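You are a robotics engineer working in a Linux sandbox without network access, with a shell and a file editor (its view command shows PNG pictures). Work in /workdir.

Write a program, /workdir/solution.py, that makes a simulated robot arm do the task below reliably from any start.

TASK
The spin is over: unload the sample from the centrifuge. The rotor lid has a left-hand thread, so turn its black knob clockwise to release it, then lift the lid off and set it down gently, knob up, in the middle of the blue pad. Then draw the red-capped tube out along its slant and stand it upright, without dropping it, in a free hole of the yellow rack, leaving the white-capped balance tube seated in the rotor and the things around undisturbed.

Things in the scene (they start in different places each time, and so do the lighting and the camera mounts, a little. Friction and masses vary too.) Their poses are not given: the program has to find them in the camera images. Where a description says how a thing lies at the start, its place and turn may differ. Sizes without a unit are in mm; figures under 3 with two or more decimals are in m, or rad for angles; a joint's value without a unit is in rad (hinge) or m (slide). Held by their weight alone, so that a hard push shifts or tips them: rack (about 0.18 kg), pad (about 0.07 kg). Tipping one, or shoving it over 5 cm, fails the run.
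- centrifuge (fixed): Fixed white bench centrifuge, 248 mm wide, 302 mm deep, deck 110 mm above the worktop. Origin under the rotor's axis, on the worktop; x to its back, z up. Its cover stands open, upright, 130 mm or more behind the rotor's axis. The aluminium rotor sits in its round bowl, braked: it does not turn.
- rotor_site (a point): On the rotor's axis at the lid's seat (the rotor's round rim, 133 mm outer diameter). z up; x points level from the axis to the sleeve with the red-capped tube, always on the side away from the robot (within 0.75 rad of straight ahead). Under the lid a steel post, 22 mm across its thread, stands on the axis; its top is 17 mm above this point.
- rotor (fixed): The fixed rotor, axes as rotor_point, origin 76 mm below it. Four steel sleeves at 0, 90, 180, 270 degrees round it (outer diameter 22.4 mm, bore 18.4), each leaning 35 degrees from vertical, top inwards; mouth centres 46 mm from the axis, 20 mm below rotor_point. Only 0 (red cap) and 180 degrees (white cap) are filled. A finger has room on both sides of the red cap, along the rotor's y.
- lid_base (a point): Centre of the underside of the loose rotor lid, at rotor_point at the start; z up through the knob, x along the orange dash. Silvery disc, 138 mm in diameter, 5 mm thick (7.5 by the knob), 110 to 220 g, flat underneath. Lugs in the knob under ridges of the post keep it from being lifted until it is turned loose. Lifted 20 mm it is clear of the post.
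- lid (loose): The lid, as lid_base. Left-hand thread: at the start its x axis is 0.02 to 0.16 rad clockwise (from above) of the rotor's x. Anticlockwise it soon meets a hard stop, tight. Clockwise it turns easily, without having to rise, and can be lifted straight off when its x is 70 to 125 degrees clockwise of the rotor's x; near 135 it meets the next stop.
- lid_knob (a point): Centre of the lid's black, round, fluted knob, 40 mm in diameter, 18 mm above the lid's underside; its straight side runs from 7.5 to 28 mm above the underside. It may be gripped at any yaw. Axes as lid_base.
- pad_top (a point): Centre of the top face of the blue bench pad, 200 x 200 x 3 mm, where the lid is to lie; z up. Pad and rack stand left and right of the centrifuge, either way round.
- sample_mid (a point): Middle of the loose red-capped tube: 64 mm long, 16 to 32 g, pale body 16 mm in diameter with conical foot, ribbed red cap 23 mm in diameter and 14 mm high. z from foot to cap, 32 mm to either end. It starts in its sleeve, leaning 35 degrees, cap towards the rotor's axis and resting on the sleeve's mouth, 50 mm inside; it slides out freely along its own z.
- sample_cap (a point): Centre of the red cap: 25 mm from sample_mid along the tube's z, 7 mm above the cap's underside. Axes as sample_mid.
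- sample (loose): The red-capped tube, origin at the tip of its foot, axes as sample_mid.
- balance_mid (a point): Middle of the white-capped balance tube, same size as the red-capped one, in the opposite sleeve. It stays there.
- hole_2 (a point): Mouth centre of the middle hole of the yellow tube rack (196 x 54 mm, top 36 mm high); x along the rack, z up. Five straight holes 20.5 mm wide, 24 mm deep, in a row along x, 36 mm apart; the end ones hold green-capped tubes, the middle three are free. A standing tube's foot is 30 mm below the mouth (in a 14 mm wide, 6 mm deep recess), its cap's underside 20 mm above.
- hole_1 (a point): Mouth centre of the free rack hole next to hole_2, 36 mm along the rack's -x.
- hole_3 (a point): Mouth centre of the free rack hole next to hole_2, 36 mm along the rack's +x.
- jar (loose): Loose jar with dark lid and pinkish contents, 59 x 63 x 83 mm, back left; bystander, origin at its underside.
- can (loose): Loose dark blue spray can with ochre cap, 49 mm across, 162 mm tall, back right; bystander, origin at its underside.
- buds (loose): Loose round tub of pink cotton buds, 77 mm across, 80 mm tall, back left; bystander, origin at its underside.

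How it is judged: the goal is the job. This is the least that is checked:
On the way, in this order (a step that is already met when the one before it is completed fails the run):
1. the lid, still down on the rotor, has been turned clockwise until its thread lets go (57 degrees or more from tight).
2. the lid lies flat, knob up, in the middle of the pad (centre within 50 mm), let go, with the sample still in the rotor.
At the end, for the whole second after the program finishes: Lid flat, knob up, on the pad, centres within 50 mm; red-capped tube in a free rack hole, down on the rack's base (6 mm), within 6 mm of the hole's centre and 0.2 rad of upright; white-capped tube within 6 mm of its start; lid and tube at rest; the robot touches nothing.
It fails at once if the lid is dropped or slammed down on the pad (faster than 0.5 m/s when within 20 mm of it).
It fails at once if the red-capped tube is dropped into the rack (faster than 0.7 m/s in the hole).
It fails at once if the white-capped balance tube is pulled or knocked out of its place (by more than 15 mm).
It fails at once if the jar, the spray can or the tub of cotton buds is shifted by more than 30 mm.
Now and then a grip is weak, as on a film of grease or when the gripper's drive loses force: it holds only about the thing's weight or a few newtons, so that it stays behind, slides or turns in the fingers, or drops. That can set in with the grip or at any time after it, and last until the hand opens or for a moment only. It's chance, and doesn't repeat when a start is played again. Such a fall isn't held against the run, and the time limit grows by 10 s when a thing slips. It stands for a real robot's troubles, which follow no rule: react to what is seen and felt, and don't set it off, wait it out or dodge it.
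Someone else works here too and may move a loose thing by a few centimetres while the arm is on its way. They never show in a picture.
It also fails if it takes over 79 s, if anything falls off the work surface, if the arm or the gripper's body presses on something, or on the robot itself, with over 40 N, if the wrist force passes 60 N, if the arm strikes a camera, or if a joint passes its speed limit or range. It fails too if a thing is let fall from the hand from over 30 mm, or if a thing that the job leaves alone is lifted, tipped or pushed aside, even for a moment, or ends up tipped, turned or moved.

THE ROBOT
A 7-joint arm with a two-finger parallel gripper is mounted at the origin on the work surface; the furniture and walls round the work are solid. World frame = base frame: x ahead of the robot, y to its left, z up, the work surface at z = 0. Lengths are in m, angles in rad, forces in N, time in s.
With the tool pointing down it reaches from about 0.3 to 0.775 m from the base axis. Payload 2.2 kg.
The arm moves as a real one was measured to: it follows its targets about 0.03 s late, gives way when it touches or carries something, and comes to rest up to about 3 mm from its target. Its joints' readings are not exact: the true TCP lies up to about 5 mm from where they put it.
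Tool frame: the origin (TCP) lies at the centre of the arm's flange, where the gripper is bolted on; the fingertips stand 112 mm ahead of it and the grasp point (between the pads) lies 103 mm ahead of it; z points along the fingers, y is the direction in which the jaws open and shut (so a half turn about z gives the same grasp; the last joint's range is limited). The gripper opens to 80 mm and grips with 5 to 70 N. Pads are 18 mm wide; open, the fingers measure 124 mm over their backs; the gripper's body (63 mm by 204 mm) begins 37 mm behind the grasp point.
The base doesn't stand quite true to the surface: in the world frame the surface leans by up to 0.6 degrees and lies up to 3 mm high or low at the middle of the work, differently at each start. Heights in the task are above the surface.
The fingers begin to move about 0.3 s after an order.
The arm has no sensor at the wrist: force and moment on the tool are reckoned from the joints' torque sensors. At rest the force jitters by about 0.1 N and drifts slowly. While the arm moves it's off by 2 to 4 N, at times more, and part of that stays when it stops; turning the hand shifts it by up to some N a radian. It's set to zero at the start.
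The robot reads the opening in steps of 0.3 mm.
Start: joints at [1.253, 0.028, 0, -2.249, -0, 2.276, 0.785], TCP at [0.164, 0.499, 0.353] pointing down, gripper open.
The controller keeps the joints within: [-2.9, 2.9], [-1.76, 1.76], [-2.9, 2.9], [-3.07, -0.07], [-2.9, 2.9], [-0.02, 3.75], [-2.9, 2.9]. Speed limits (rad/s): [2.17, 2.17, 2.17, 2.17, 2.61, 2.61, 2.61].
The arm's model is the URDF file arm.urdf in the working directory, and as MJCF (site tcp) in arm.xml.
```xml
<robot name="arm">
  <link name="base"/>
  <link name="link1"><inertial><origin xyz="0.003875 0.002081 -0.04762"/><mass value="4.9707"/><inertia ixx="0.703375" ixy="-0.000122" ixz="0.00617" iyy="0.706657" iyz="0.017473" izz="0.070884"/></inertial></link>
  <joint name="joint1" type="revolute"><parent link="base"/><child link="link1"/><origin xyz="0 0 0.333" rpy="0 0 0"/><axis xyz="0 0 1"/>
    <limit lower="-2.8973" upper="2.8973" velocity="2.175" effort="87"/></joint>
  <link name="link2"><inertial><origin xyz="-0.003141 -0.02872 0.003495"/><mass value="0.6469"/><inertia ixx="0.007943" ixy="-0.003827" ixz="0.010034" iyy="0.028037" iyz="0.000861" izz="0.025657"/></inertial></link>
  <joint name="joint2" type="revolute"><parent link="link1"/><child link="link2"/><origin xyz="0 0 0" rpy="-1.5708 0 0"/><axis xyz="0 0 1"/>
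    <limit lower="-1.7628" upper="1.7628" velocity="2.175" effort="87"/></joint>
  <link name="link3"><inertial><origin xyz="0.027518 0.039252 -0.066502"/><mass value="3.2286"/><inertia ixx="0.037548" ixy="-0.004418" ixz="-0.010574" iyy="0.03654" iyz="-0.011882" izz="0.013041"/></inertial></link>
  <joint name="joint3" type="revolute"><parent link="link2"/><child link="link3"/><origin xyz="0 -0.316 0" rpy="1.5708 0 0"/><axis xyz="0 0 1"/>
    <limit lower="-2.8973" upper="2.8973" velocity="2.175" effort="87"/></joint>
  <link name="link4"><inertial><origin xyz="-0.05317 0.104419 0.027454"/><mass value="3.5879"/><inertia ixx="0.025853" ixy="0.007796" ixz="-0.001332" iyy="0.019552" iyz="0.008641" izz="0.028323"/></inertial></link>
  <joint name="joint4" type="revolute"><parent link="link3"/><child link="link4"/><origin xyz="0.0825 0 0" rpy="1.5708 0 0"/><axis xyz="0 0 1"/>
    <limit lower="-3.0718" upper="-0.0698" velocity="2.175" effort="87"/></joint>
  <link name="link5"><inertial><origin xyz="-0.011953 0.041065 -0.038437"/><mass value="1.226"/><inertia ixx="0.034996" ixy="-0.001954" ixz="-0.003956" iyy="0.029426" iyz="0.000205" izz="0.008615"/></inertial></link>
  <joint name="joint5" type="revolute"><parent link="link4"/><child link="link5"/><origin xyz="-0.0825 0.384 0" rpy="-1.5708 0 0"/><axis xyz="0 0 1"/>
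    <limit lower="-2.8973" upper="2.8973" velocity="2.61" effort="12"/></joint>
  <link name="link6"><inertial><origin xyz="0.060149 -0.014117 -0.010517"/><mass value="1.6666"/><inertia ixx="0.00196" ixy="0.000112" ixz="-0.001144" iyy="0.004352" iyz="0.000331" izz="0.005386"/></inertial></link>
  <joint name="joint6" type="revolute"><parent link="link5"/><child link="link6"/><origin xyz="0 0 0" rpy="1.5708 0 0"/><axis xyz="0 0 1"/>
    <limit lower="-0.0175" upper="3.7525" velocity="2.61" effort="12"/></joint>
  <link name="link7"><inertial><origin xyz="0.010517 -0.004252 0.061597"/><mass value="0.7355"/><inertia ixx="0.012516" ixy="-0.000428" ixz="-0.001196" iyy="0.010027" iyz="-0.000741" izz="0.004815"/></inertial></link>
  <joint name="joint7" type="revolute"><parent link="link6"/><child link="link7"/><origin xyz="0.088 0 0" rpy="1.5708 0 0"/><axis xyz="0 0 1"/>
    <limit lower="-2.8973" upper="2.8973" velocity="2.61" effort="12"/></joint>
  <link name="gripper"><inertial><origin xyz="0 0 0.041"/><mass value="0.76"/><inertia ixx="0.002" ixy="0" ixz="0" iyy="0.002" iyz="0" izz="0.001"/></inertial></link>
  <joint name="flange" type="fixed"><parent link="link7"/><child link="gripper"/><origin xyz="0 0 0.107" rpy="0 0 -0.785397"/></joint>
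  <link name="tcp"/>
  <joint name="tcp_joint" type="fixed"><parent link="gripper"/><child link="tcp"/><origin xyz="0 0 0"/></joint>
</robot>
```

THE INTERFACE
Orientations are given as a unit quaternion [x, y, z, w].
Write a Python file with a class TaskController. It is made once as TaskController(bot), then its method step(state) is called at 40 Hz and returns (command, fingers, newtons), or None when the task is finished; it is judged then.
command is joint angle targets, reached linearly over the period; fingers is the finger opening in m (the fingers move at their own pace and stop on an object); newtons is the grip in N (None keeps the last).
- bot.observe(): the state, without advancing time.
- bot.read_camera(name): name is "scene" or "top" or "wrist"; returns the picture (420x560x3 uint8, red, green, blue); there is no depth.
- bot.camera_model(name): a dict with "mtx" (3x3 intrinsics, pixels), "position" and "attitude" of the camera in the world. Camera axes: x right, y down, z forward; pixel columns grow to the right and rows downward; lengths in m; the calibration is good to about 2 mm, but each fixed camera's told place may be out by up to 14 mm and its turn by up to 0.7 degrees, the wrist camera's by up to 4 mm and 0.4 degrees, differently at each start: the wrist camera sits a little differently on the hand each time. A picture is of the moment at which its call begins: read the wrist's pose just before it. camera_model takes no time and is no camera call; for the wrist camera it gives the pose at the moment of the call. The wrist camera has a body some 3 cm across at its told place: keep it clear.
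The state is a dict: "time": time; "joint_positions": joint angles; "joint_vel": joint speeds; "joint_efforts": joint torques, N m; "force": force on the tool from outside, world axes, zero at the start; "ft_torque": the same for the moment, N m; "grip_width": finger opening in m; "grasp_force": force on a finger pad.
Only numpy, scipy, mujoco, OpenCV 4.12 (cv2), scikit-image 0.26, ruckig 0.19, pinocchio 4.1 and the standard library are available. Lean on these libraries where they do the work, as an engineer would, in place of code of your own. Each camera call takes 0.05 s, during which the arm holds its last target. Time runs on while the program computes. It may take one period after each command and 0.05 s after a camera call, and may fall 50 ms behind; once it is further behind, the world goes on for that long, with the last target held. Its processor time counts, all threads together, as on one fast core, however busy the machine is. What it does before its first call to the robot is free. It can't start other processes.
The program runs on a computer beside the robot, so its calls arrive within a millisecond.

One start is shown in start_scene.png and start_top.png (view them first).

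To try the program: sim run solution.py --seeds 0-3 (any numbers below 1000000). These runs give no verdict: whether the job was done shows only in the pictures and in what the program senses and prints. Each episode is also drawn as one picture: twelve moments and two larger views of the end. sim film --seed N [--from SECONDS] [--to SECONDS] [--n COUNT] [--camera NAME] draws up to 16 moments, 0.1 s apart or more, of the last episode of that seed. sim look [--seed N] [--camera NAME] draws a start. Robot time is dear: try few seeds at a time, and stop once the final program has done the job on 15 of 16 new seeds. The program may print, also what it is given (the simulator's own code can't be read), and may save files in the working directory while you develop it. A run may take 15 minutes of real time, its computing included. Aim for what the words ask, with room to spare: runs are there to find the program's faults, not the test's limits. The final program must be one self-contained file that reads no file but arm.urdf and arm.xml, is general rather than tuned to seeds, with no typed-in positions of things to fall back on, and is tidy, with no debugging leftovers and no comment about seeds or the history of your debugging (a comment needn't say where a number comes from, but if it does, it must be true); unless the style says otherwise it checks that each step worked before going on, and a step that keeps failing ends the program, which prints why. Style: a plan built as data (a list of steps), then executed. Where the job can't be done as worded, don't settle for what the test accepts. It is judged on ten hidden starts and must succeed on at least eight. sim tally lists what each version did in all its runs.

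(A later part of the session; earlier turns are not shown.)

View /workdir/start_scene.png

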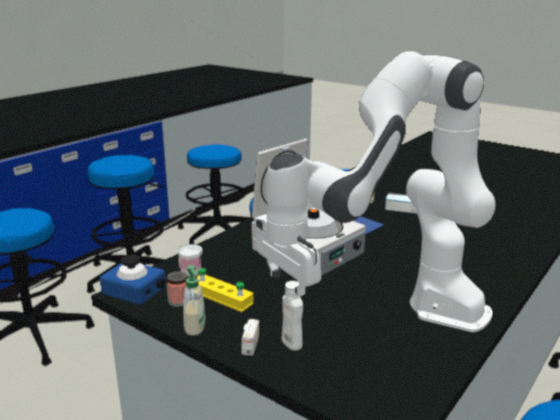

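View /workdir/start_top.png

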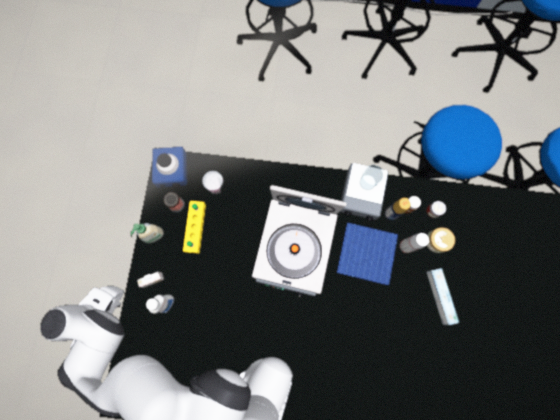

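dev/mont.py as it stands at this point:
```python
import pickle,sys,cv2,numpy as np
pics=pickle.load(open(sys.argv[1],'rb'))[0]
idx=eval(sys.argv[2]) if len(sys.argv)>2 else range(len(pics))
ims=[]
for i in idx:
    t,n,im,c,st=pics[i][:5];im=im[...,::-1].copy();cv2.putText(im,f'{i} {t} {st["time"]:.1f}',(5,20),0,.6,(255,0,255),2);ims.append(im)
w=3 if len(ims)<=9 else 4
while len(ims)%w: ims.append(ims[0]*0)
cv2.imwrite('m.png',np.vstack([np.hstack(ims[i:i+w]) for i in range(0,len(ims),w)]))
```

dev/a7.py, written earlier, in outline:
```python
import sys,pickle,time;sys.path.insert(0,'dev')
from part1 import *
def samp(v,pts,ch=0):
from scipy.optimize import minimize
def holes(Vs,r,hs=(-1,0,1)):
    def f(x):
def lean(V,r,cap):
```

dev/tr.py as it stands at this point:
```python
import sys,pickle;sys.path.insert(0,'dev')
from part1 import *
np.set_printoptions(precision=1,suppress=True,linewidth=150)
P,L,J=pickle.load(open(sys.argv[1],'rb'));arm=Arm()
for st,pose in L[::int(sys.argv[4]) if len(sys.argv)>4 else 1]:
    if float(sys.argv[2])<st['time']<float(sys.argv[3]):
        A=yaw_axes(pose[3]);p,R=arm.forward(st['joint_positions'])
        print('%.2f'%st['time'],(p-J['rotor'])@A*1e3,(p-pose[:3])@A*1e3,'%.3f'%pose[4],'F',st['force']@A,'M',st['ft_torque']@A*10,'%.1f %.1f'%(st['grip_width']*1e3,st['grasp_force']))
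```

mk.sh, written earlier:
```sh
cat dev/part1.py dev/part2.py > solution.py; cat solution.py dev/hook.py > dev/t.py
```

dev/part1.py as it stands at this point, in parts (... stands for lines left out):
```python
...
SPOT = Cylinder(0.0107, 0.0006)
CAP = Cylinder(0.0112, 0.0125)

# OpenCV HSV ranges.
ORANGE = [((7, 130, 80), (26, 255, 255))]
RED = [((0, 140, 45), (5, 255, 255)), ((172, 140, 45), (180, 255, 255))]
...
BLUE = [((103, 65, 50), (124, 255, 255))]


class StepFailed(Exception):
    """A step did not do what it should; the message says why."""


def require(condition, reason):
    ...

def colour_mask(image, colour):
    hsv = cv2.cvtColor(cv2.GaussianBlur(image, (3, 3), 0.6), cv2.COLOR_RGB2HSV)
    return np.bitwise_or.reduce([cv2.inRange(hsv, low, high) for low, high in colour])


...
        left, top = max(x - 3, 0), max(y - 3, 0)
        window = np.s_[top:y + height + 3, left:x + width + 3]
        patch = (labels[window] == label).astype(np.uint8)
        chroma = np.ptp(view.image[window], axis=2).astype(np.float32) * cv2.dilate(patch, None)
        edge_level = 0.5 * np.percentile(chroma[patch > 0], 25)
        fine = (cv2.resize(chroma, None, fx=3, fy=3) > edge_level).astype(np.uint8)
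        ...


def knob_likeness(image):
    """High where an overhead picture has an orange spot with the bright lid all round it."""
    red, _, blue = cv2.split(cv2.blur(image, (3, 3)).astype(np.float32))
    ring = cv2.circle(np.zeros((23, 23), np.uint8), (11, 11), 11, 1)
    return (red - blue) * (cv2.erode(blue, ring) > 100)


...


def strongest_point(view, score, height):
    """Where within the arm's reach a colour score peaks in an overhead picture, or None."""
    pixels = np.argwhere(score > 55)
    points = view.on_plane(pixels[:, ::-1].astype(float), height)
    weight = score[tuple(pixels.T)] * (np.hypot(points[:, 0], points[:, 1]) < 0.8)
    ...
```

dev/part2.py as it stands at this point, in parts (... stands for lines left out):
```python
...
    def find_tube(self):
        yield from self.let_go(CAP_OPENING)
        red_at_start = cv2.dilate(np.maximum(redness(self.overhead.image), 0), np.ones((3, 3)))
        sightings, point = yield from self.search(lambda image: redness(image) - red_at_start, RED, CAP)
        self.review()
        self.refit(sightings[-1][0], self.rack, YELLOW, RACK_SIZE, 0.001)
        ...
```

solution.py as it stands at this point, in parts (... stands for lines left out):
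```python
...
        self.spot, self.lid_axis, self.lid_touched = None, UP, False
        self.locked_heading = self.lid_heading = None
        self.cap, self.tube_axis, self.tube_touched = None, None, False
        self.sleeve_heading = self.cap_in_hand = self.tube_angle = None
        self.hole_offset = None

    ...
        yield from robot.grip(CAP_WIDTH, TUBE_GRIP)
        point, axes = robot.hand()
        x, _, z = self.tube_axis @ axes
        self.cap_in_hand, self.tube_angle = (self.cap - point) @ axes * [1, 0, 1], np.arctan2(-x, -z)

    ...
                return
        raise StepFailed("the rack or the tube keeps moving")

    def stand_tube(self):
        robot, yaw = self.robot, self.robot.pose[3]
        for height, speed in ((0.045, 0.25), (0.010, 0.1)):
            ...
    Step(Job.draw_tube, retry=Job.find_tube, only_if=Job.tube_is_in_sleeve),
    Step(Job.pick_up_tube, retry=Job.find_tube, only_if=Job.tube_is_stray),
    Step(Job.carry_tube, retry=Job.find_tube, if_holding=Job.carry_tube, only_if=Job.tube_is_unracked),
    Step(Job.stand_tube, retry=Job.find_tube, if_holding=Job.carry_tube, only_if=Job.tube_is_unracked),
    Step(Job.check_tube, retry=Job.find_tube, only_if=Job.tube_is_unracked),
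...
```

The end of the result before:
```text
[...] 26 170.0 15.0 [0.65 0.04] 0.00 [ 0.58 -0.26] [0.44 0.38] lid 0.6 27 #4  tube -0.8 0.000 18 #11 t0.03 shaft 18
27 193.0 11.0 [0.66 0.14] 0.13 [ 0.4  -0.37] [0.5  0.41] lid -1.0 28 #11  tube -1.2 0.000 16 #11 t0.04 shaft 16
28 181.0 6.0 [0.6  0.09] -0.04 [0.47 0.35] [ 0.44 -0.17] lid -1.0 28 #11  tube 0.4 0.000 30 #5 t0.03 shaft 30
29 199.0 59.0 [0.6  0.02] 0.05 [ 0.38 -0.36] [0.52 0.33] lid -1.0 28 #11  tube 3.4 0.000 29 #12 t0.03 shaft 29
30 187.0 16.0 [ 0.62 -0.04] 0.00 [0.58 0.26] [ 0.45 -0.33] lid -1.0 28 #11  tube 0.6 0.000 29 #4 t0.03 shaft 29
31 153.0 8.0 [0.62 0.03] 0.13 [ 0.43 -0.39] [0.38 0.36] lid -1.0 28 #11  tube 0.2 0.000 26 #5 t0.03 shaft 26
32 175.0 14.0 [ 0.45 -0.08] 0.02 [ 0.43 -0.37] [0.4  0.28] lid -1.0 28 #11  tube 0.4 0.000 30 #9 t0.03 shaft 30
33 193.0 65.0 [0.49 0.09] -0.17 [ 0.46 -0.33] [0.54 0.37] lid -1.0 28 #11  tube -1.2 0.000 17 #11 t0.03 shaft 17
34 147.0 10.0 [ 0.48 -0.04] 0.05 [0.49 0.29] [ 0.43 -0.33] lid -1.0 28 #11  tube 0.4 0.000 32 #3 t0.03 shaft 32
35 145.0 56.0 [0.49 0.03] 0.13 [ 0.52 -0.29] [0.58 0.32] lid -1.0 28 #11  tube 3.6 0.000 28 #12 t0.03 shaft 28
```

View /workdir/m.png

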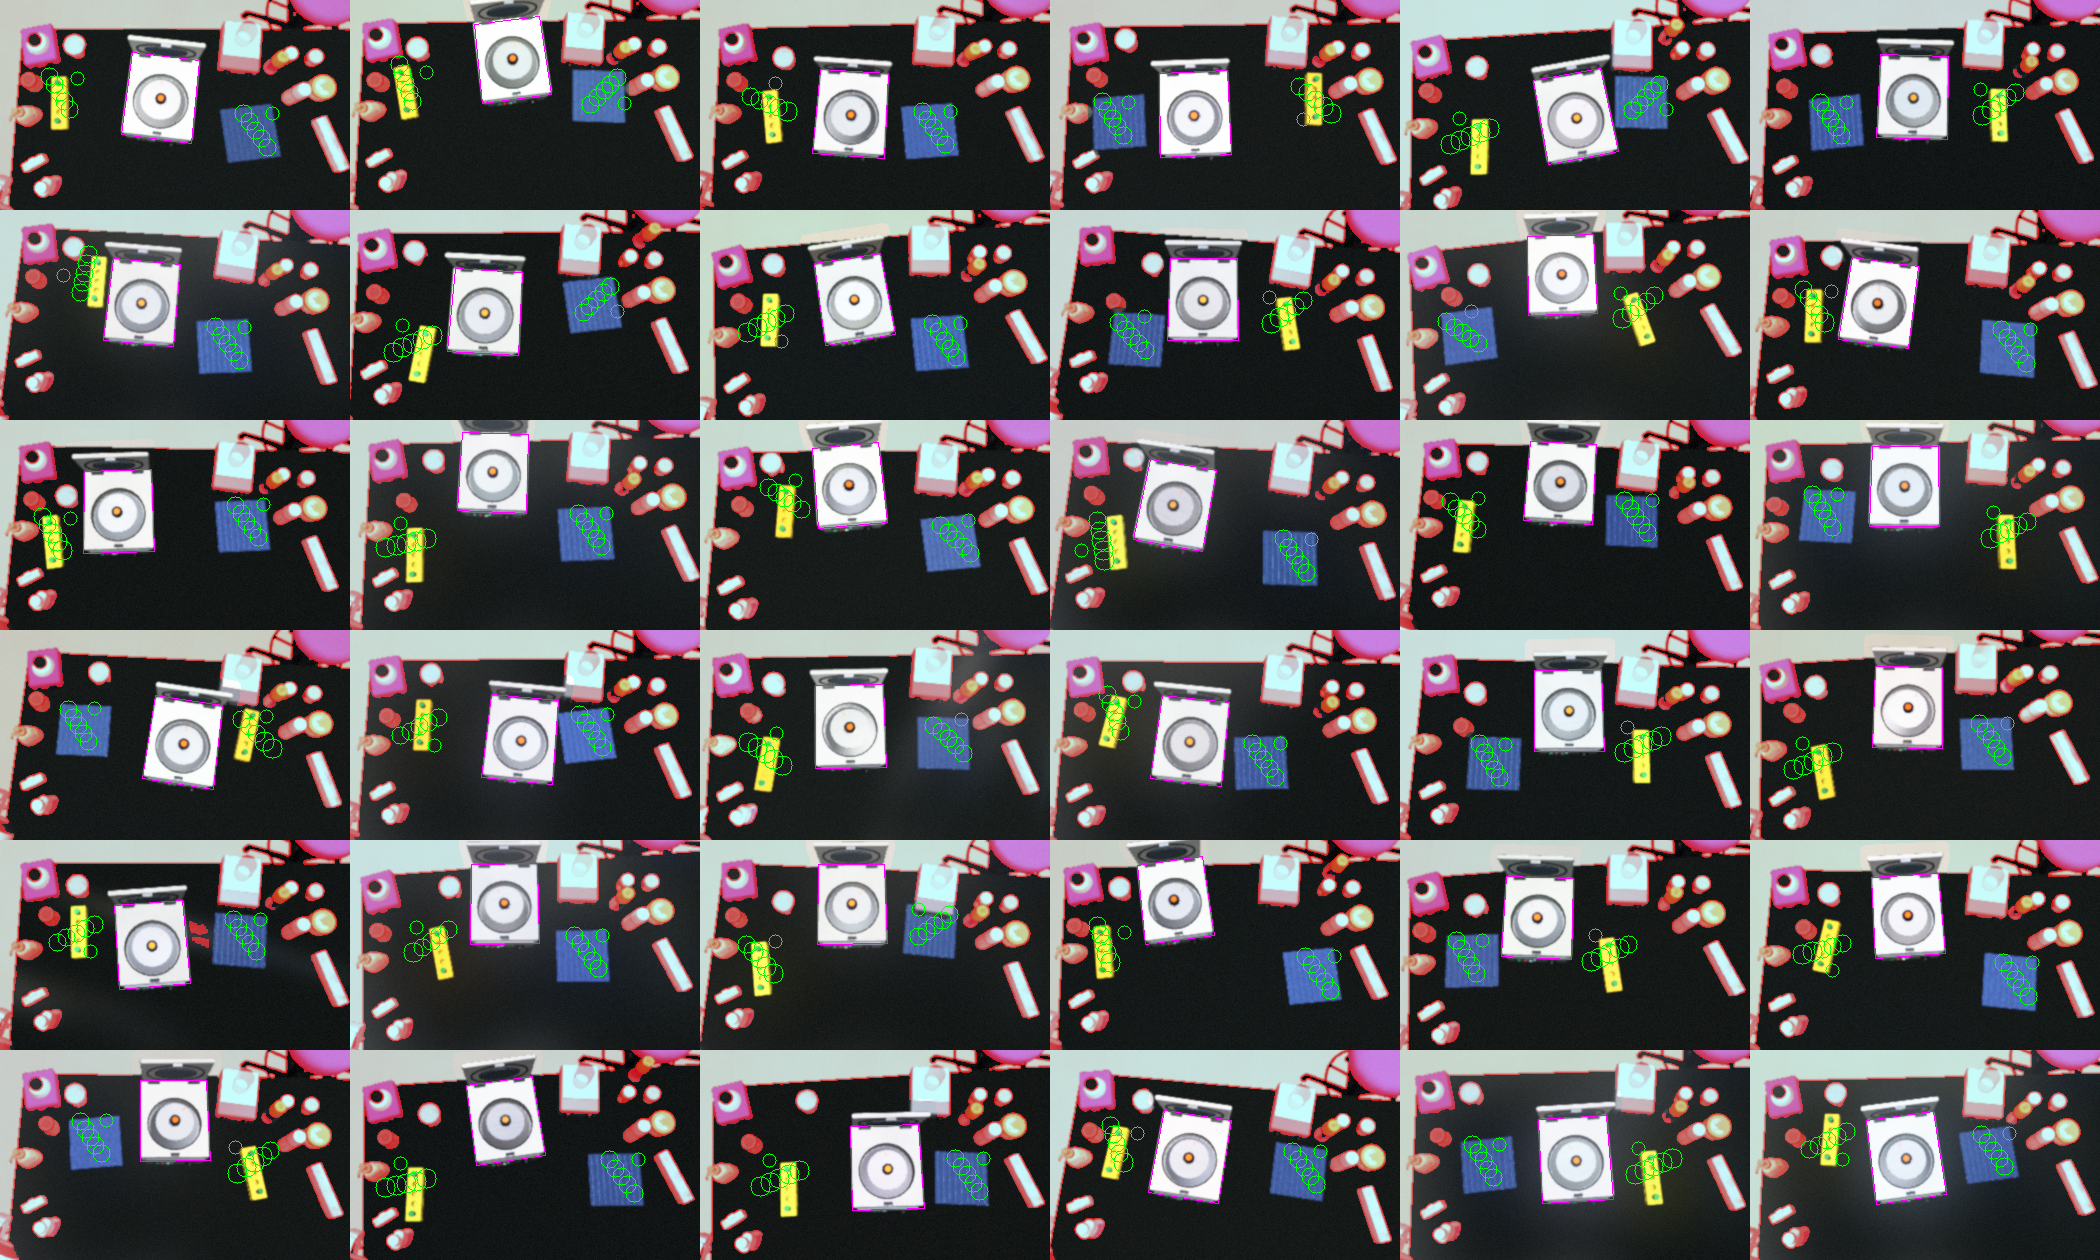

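```bash
cd /workdir; python3 - <<'E'
def rep(a,b):
    global s
    assert a in s,a
    s=s.replace(a,b)
s=open('dev/part1.py').read()
rep("return (red - blue) * (cv2.erode(blue, ring) > 100)","return (red - blue - 100) * (cv2.erode(blue, ring) > 80)")
rep("High where an overhead","Positive where an overhead")
rep("score > 55","score > 0")
rep("a colour score peaks","a positive score peaks")
open('dev/part1.py','w').write(s)
s=open('dev/part2.py').read()
rep("- red_at_start, RED","- red_at_start - 50, RED")
open('dev/part2.py','w').write(s)
E
sh dev/mk.sh; sim run dev/t.py --seeds 1,2,6,13
```

```text
seed 1: ran (48.64 s, 0.12 s of it while the program computed)
  peaks (forces smoothed over 0.04 s; joint_speed as a share of its limit): {'wrist_N': 5.91, 'joint_speed': 0.65}
  printed:
    38.1 s: check_tube failed: the wrist camera does not see it where it should be
    39.8 s: find_tube failed: the wrist camera does not see it where it should be
    40.9 s: find_tube failed: the wrist camera does not see it where it should be
    47.3 s: find_tube failed: the wrist camera does not see it where it should be
    Stopping: find_tube has failed 3 times.
    dev/r_44776.pkl mount [ 0.0024  0.0004  0.0042  0.0024  0.0005 -0.0013] rotor [ 0.6358 -0.0178  0.1315] dash,sleeve -0.15979673991082718 -0.0047847740244405575
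    ['carry_lid yaw 0.8 room 28', 'carry_tube yaw -1.2 room 16', 'check_tube yaw 0.0 room 30', 'find_tube yaw 0.0 room 30', 'find_tube yaw 0.0 room 30', 'find_tube yaw -1.0 room 30']
    cap-hole [ 0.1332 -0.406   0.0814] 0 [0.0024 0.0004 0.0083] 0.4200000000000008
seed 2: ran (39.08 s, 0.11 s of it while the program computed)
  peaks (forces smoothed over 0.04 s; joint_speed as a share of its limit): {'wrist_N': 6.52, 'joint_speed': 0.65}; upsets: ['pad was moved 19 mm at 12.1 s']
  printed:
    Done: the lid lies on the pad and the sample stands in the rack.
    dev/r_71380.pkl mount [ 0.0042 -0.0028  0.0029  0.0021 -0.001  -0.0041] rotor [0.4425 0.0352 0.1309] dash,sleeve -0.840207654856038 -0.6193423556679731
    ['carry_lid yaw -1.6 room 28', 'carry_lid yaw -1.6 room 23', 'carry_tube yaw -0.4 room 25', 'check_tube yaw 0.8 room 58']
    cap-hole [-0.0066  0.0035  0.0274] 0 [0.0028 0.0001 0.0079] 0.4280000000000008
seed 6: ran (39.05 s, 0.12 s of it while the program computed)
  peaks (forces smoothed over 0.04 s; joint_speed as a share of its limit): {'wrist_N': 9.0, 'joint_speed': 0.65}
  printed:
    Done: the lid lies on the pad and the sample stands in the rack.
    dev/r_27596.pkl mount [ 0.0006 -0.0038  0.006   0.0039  0.0021  0.    ] rotor [0.5139 0.0593 0.1346] dash,sleeve -0.34555415071581913 -0.22481995084795162
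    ['carry_lid yaw -1.0 room 28', 'carry_tube yaw 1.6 room 12', 'check_tube yaw 2.8 room 36']
    cap-hole [ 0.0006 -0.0075  0.0269] 0 [0.0021 0.0002 0.0086] 0.43600000000000083
seed 13: ran (40.02 s, 0.07 s of it while the program computed)
  peaks (forces smoothed over 0.04 s; joint_speed as a share of its limit): {'wrist_N': 6.16, 'joint_speed': 0.65}; upsets: ['pad was moved 32 mm at 12.0 s']
  printed:
    Done: the lid lies on the pad and the sample stands in the rack.
    dev/r_21137.pkl mount [ 0.0012 -0.0043  0.0054  0.0004 -0.0013 -0.0038] rotor [0.661  0.0675 0.1316] dash,sleeve -0.768247828812653 -0.6483644521840909
    ['carry_lid yaw -1.6 room 28', 'carry_lid yaw -1.6 room 26', 'carry_tube yaw -0.6 room 21', 'check_tube yaw 0.6 room 43']
    cap-hole [-0.0071  0.0051  0.0258] 0 [0.0023 0.0002 0.0084] 0.46800000000000086
seed 1 drawn, picture: /workdir/pics/film_12_1.png
seed 2 drawn, picture: /workdir/pics/film_12_2.png
seed 6 drawn, picture: /workdir/pics/film_12_6.png
seed 13 drawn, picture: /workdir/pics/film_12_13.png
4 run
```

```bash
cd /workdir; python3 dev/mont.py dev/r_21137.pkl 'range(len(pics)-6,len(pics))'; cp m.png m1.png; python3 dev/mont.py dev/r_44776.pkl 'range(20,len(pics))'
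```

View /workdir/m.png

View /workdir/m1.png

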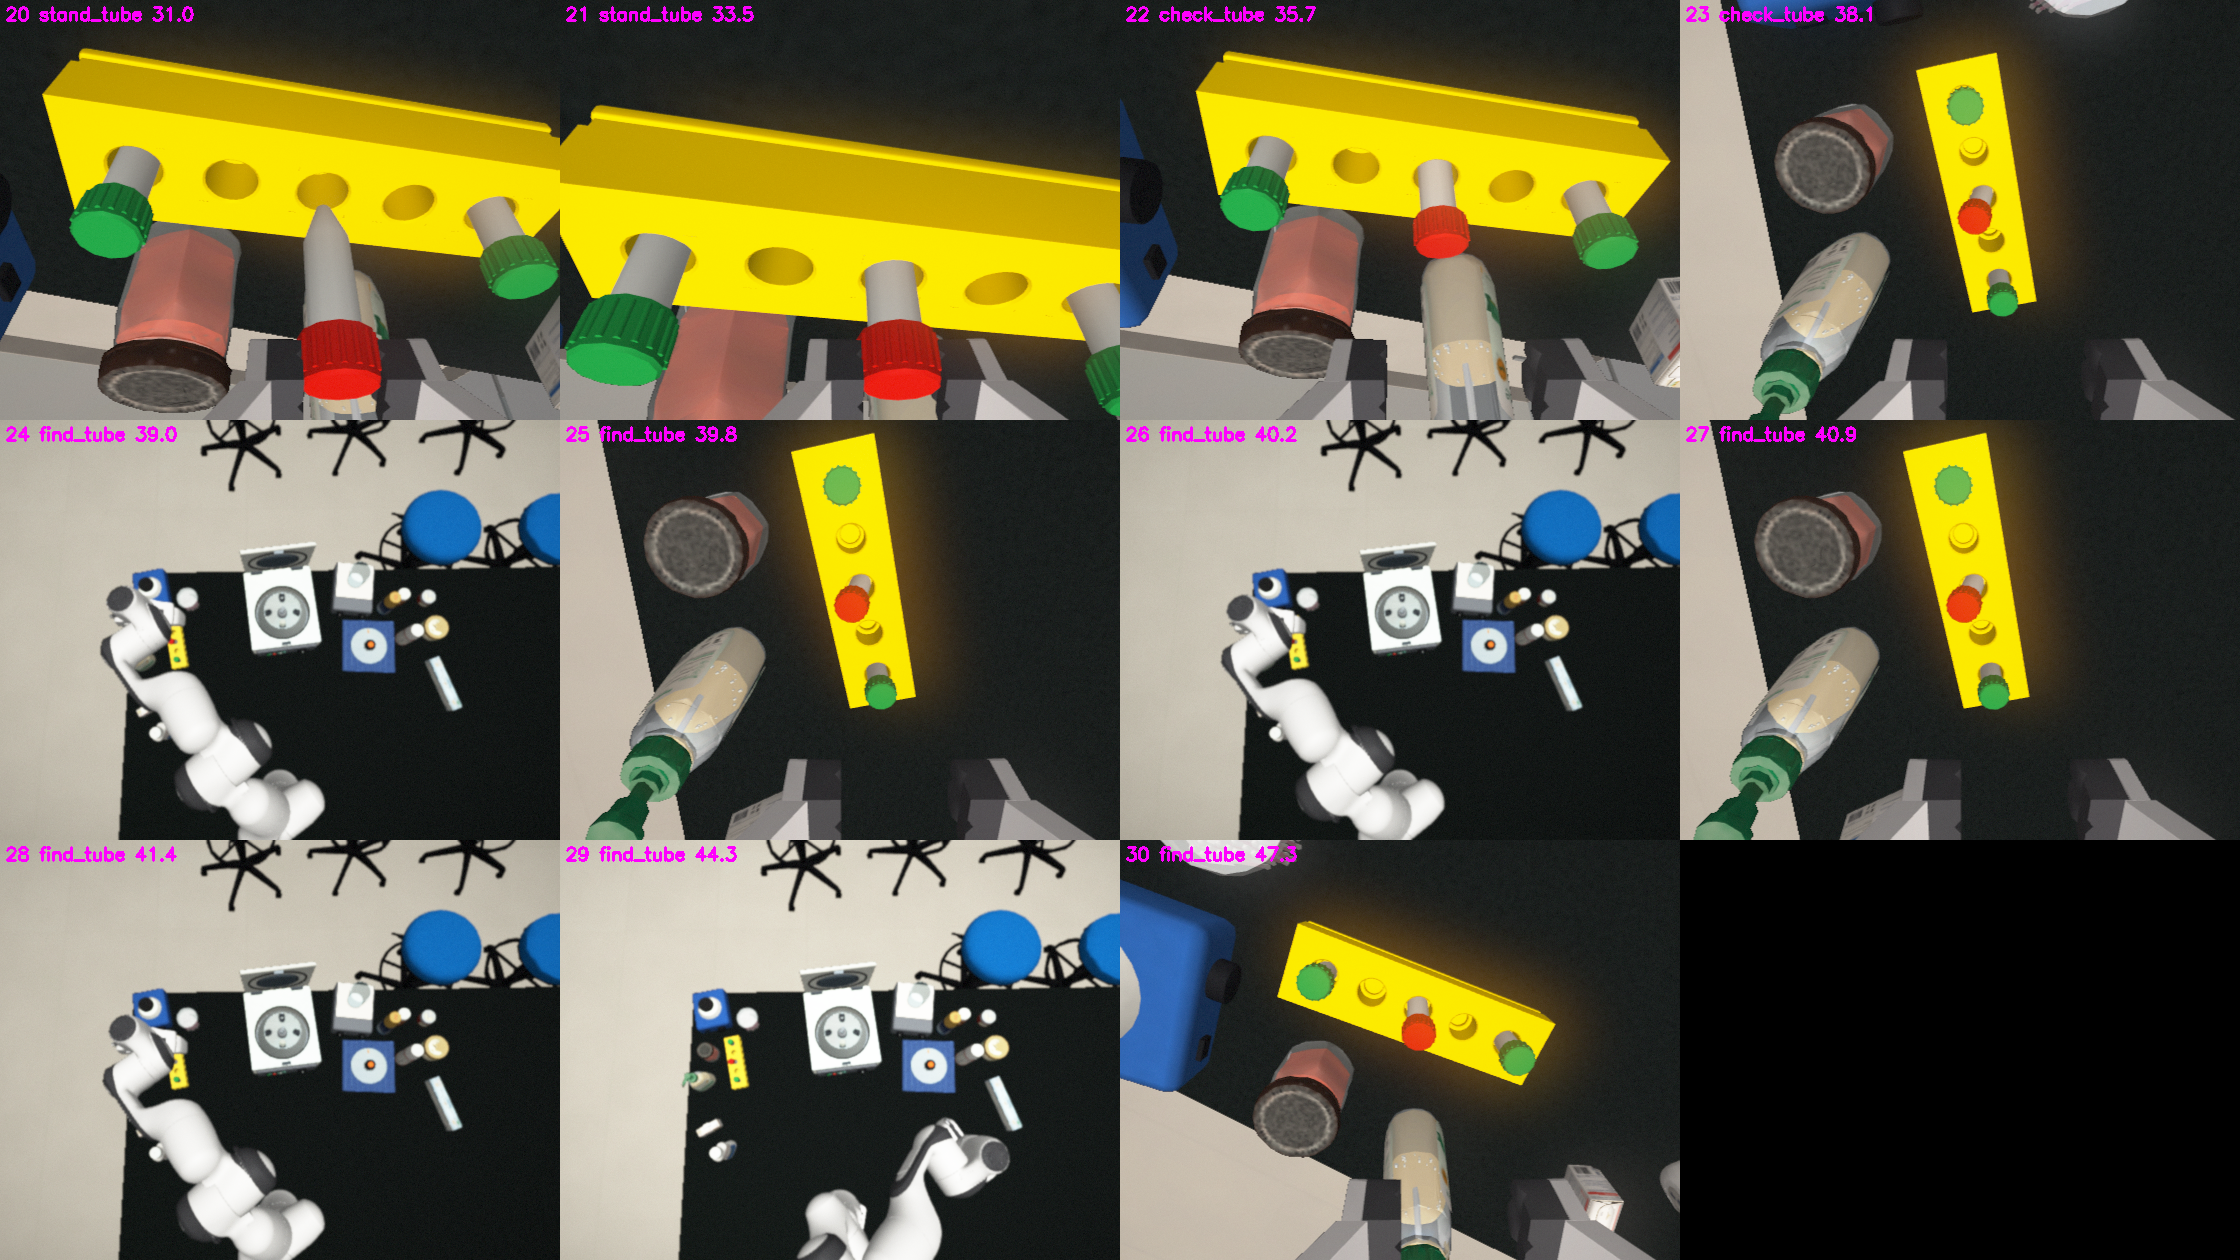

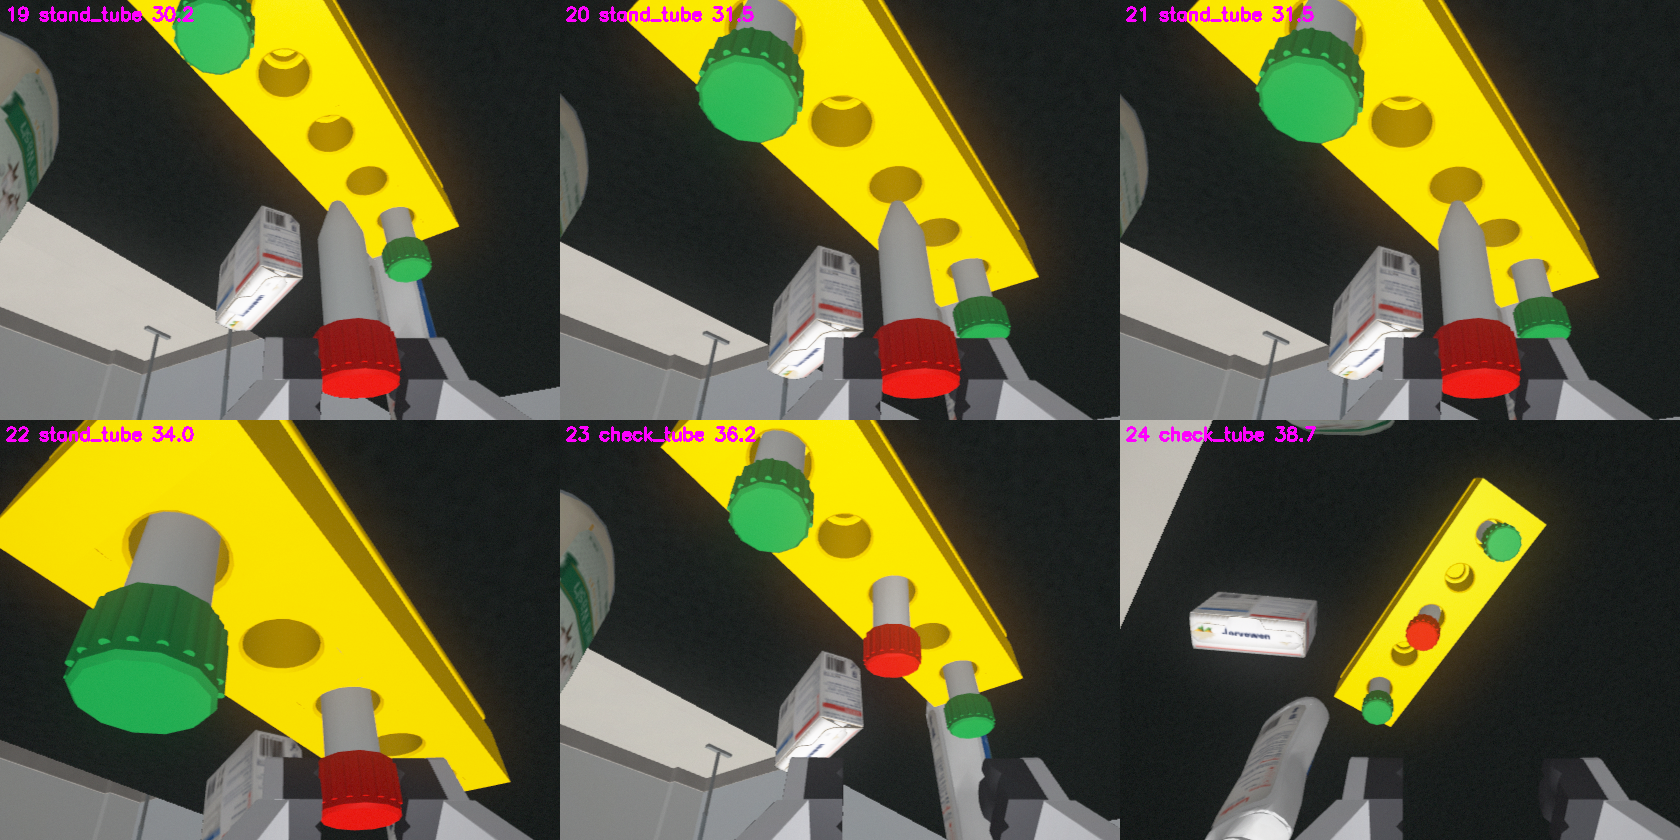

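```bash
cd /workdir; python3 - <<'E'
def rep(a,b):
    global s
    assert a in s,a
    s=s.replace(a,b)
s=open('dev/part1.py').read()
a=s.index('# OpenCV HSV');b=s.index('\n\nclass StepFailed')
s=s[:a]+'''# OpenCV HSV ranges, and the mix of red, green and blue in which a patch's edge is placed.
Colour = namedtuple("Colour", "ranges mix")
ORANGE = Colour([((7, 120, 80), (26, 255, 255))], (1, 0, -1))
RED = Colour([((0, 140, 45), (10, 255, 255)), ((172, 140, 45), (180, 255, 255))], (1, -1, 0))
YELLOW = Colour([((21, 165, 70), (36, 255, 255))], (0, 1, -1))
BLUE = Colour([((103, 65, 50), (124, 255, 255))], (-1, 0, 1))
'''+s[b:]
rep("np.ptp(view.image[window], axis=2).astype(np.float32) * cv2.dilate(patch, None)","view.image[window] @ np.float32(colour.mix) * cv2.dilate(patch, None)")
rep("for low, high in colour]","for low, high in colour.ranges]")
rep("(21, 165, 70)","(21, 120, 70)")
open('dev/part1.py','w').write(s)
E
cat > dev/a9.py <<'E'
from a7 import *
for f in sys.argv[1:]:
    P,L,J=pickle.load(open(f,'rb'));V=[View(p[2],*p[3]) for p in P]
    pre=[v for v,p in zip(V,P) if p[0]=='stand_tube'][-4:];post=[v for v,p in zip(V,P) if p[0]=='check_tube'][-2:]
    if len(post)<2:continue
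    r=holes(pre[:2],J['rack']);r2=holes(post,r,(-1,1));A=yaw_axes(heading(pre[0].hand_axes[:,0]))
    S=[(v,outline_near(v,RED,CAP,r[:3]+.03*UP,.05)) for v in post];c,a,m=fit_cylinder(S,CAP,r[:3]+.027*UP,UP,.01,.3);d,mo,t=lean(post,r2,c)
    print(f,'moved',(r2-r)[:3]@A*1e3,'axis',a@A,'fit %.2f'%m,'cap',d@A,'mouth',mo@A[:2,:2],'tilt %.3f'%t)
    for v in pre[-2:]:
        ol=outline_near(v,RED,CAP,v.hand_point,.04);c,a,m=fit_cylinder([(v,ol)],CAP,v.hand_point+v.hand_axes@J['cap_in_hand'],UP,.003,.3);print('    held',(c-r[:3])@A*1e3,a@A,(c-v.hand_point)@A*1e3,centre_of(ol))
    print('    box',[((fit_box(v,YELLOW,RACK_SIZE,r,.004)-r)[:3]@A*1e3) if fit_box(v,YELLOW,RACK_SIZE,r,.004) is not None else None for v in [v for v,p in zip(V,P) if p[0]=='carry_tube'][-1:]+pre[:2]])
E
python3 dev/a9.py dev/r_{44776,71380,27596,21137}.pkl; python3 dev/tr.py dev/r_21137.pkl 33.6 34.5
```

```text
dev/r_44776.pkl moved [1.48 0.33 0.18] axis [-0.16 -0.03  0.99] fit 0.47 cap [-7.6  -1.05 26.74] mouth [-1.62  0.02] tilt 0.227
    held [-0.84  0.19 67.7 ] [0.06 0.01 1.  ] [-1.25 -0.38 -8.55] [338.83 359.17]
    held [ 0.55  0.22 26.8 ] [0.06 0.01 1.  ] [-1.1  -0.34 -8.46] [338.67 359.5 ]
    box [array([-0.16,  0.57,  0.69]), array([-0.71,  0.39,  0.98]), array([-0.98,  0.42,  0.56])]
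dev/r_71380.pkl moved [0.6  0.11 0.73] axis [-0.16  0.04  0.99] fit 0.83 cap [-6.5   1.2  26.98] mouth [-1.68  0.4 ] tilt 0.181
    held [-1.1   0.18 66.67] [0.06 0.02 1.  ] [-1.06 -0.14 -8.51] [349.   360.67]
    held [-0.19 -0.08 27.13] [0.06 0.02 1.  ] [-0.81 -0.12 -8.38] [348.83 360.83]
    box [array([ 0.98,  0.88, -1.12]), array([-5.64, -0.9 , -3.77]), array([-3.89, -0.41, -1.93])]
dev/r_27596.pkl moved [1.18 0.02 1.21] axis [-0.18 -0.03  0.98] fit 0.73 cap [-7.37 -1.37 26.79] mouth [-0.53  0.09] tilt 0.261
    held [-0.17  0.61 68.18] [0.08 0.01 1.  ] [-1.64 -0.14 -8.6 ] [355.   359.17]
    held [ 0.01 -0.16 27.  ] [0.07 0.01 1.  ] [-1.59 -0.15 -8.58] [354.67 359.33]
    box [array([ 0.78, -0.93,  0.37]), array([-0.37,  0.36,  0.94]), array([-1.19,  1.3 , -0.01])]
dev/r_21137.pkl moved [0.41 0.17 0.25] axis [-0.15  0.05  0.99] fit 0.79 cap [-6.92  1.37 26.92] mouth [-1.59  0.36] tilt 0.201
    held [-0.66  0.27 67.12] [0.07 0.01 1.  ] [-1.65 -0.16 -8.56] [356.83 358.  ]
    held [-1.78 -0.36 26.58] [0.09 0.04 0.99] [-3.7  -0.63 -6.11] [360.17 369.83]
    box [array([ 0.81,  1.17, -0.53]), array([-1.01,  0.29, -0.15]), array([-1.1 ,  0.12,  0.19])]
33.62 [-399.    91.1  -56.4] [ 0.  -0.1  2.1] -0.468 F [ 3.9  3.4 -0.3] M [-1.8 -5.  -4.6] 20.9 9.0
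33.64 [-399.    91.1  -57.1] [ 0.1 -0.1  2.1] -0.468 F [ 3.1  2.9 -0.8] M [-1.5 -6.  -4. ] 20.9 9.0
33.67 [-399.    91.1  -57.9] [ 0.  -0.1  2.1] -0.468 F [ 3.3  3.5 -0.3] M [-1.8 -5.  -4.8] 20.9 9.0
33.69 [-399.    91.1  -58.6] [ 0.  -0.1  2. ] -0.468 F [2.4 3.8 0.4] M [-1.8 -4.9 -5.1] 20.9 9.0
33.72 [-399.    91.1  -59.3] [ 0.1 -0.1  2. ] -0.468 F [2.2 4.2 0.8] M [-2.1 -4.4 -5.6] 20.9 9.0
33.74 [-399.    91.2  -60. ] [ 0.1 -0.   1.9] -0.468 F [2.9 4.3 0.9] M [-2.2 -3.8 -5.9] 20.9 9.0
33.77 [-398.9   91.2  -60.6] [ 0.1 -0.   1.8] -0.468 F [2.8 4.5 1.6] M [-2.5 -3.  -6. ] 20.9 9.0
33.79 [-398.9   91.2  -61.2] [0.1 0.  1.7] -0.468 F [3.3 3.7 2.7] M [-2.  -1.5 -5.2] 20.9 9.0
33.82 [-398.9   91.3  -61.7] [0.1 0.1 1.6] -0.468 F [2.8 4.2 2.9] M [-2.6 -1.9 -5.8] 20.9 9.0
33.84 [-399.    91.3  -62. ] [0.1 0.1 1.5] -0.468 F [3.4 3.8 2.3] M [-2.2 -2.2 -5.3] 20.9 9.0
33.87 [-399.    91.4  -62.4] [0.  0.2 1.4] -0.468 F [3.  3.7 2.6] M [-2.1 -1.8 -4.9] 20.9 9.0
33.89 [-399.    91.4  -62.6] [0.1 0.2 1.3] -0.468 F [3.4 4.  2.9] M [-2.5 -1.4 -5.5] 20.9 9.0
33.92 [-399.    91.4  -62.9] [0.  0.2 1.2] -0.468 F [2.9 4.  2.4] M [-2.5 -2.3 -5.7] 20.9 9.0
33.94 [-399.    91.4  -63. ] [0.  0.2 1.1] -0.468 F [2.5 4.3 2.2] M [-2.6 -2.8 -5.7] 20.9 9.0
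33.97 [-399.    91.4  -63.2] [0.  0.2 0.9] -0.468 F [2.6 4.1 1.9] M [-2.6 -2.9 -5.6] 20.9 9.0
33.99 [-399.    91.4  -63.2] [0.  0.2 0.9] -0.468 F [2.7 4.1 2. ] M [-2.4 -3.  -5.7] 20.9 9.0
34.02 [-399.    91.4  -63.3] [0.  0.2 0.8] -0.468 F [2.6 3.9 2. ] M [-2.6 -3.  -5.3] 20.9 9.0
34.09 [-399.    91.4  -63.3] [0.  0.2 0.8] -0.468 F [2.7 4.  1.7] M [-2.7 -3.1 -5.5] 20.9 9.0
34.12 [-399.    91.4  -63.3] [0.  0.2 0.8] -0.468 F [2.7 4.  1.8] M [-2.6 -3.3 -5.6] 20.9 9.0
34.14 [-399.    91.4  -63.3] [0.  0.2 0.8] -0.468 F [2.6 4.  1.8] M [-2.7 -3.1 -5.4] 20.9 9.0
34.17 [-399.    91.4  -63.3] [0.  0.2 0.8] -0.468 F [2.7 4.  1.9] M [-2.7 -3.3 -5.5] 20.9 9.0
34.19 [-399.    91.4  -63.3] [0.  0.2 0.8] -0.468 F [2.6 4.1 1.9] M [-2.7 -3.4 -5.5] 20.9 9.0
34.22 [-399.    91.4  -63.3] [0.  0.2 0.8] -0.468 F [2.5 3.9 1.7] M [-2.7 -3.3 -5.5] 20.9 9.0
34.24 [-399.    91.4  -63.2] [0.  0.2 0.9] -0.468 F [2.6 4.1 1.9] M [-2.7 -3.2 -5.6] 20.9 9.0
34.27 [-399.    91.4  -63.3] [0.  0.2 0.8] -0.468 F [2.6 4.  1.9] M [-2.8 -3.2 -5.6] 20.9 9.0
34.29 [-399.    91.4  -63.3] [0.1 0.2 0.8] -0.468 F [2.5 4.1 1.8] M [-2.8 -3.4 -5.5] 20.9 9.0
34.32 [-399.    91.4  -63.3] [0.1 0.2 0.8] -0.468 F [2.5 4.  1.8] M [-2.7 -3.2 -5.7] 20.9 9.0
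34.34 [-399.    91.4  -63.3] [0.  0.2 0.8] -0.468 F [2.5 4.1 1.8] M [-2.6 -3.4 -5.6] 20.9 9.0
34.37 [-399.    91.4  -63.3] [0.  0.2 0.8] -0.468 F [2.5 4.1 1.9] M [-2.6 -3.3 -5.7] 20.9 9.0
34.39 [-399.    91.4  -63.3] [0.  0.2 0.8] -0.468 F [2.3 4.1 1.3] M [-2.2 -4.  -5.8] 21.7 0.0
34.42 [-399.    91.4  -63.3] [0.  0.2 0.8] -0.468 F [2.4 4.  1. ] M [-2.1 -4.  -5.6] 23.2 0.0
34.44 [-399.    91.4  -63.4] [0.1 0.2 0.7] -0.468 F [2.2 4.1 1. ] M [-2.1 -4.5 -5.6] 25.0 0.0
34.47 [-399.    91.4  -63.4] [0.1 0.2 0.7] -0.468 F [2.3 3.5 0.7] M [-1.9 -4.6 -4.8] 27.3 0.0
34.49 [-398.9   91.3  -63.5] [0.1 0.1 0.6] -0.468 F [2.3 3.5 0.7] M [-1.8 -4.6 -4.6] 29.3 0.0
```

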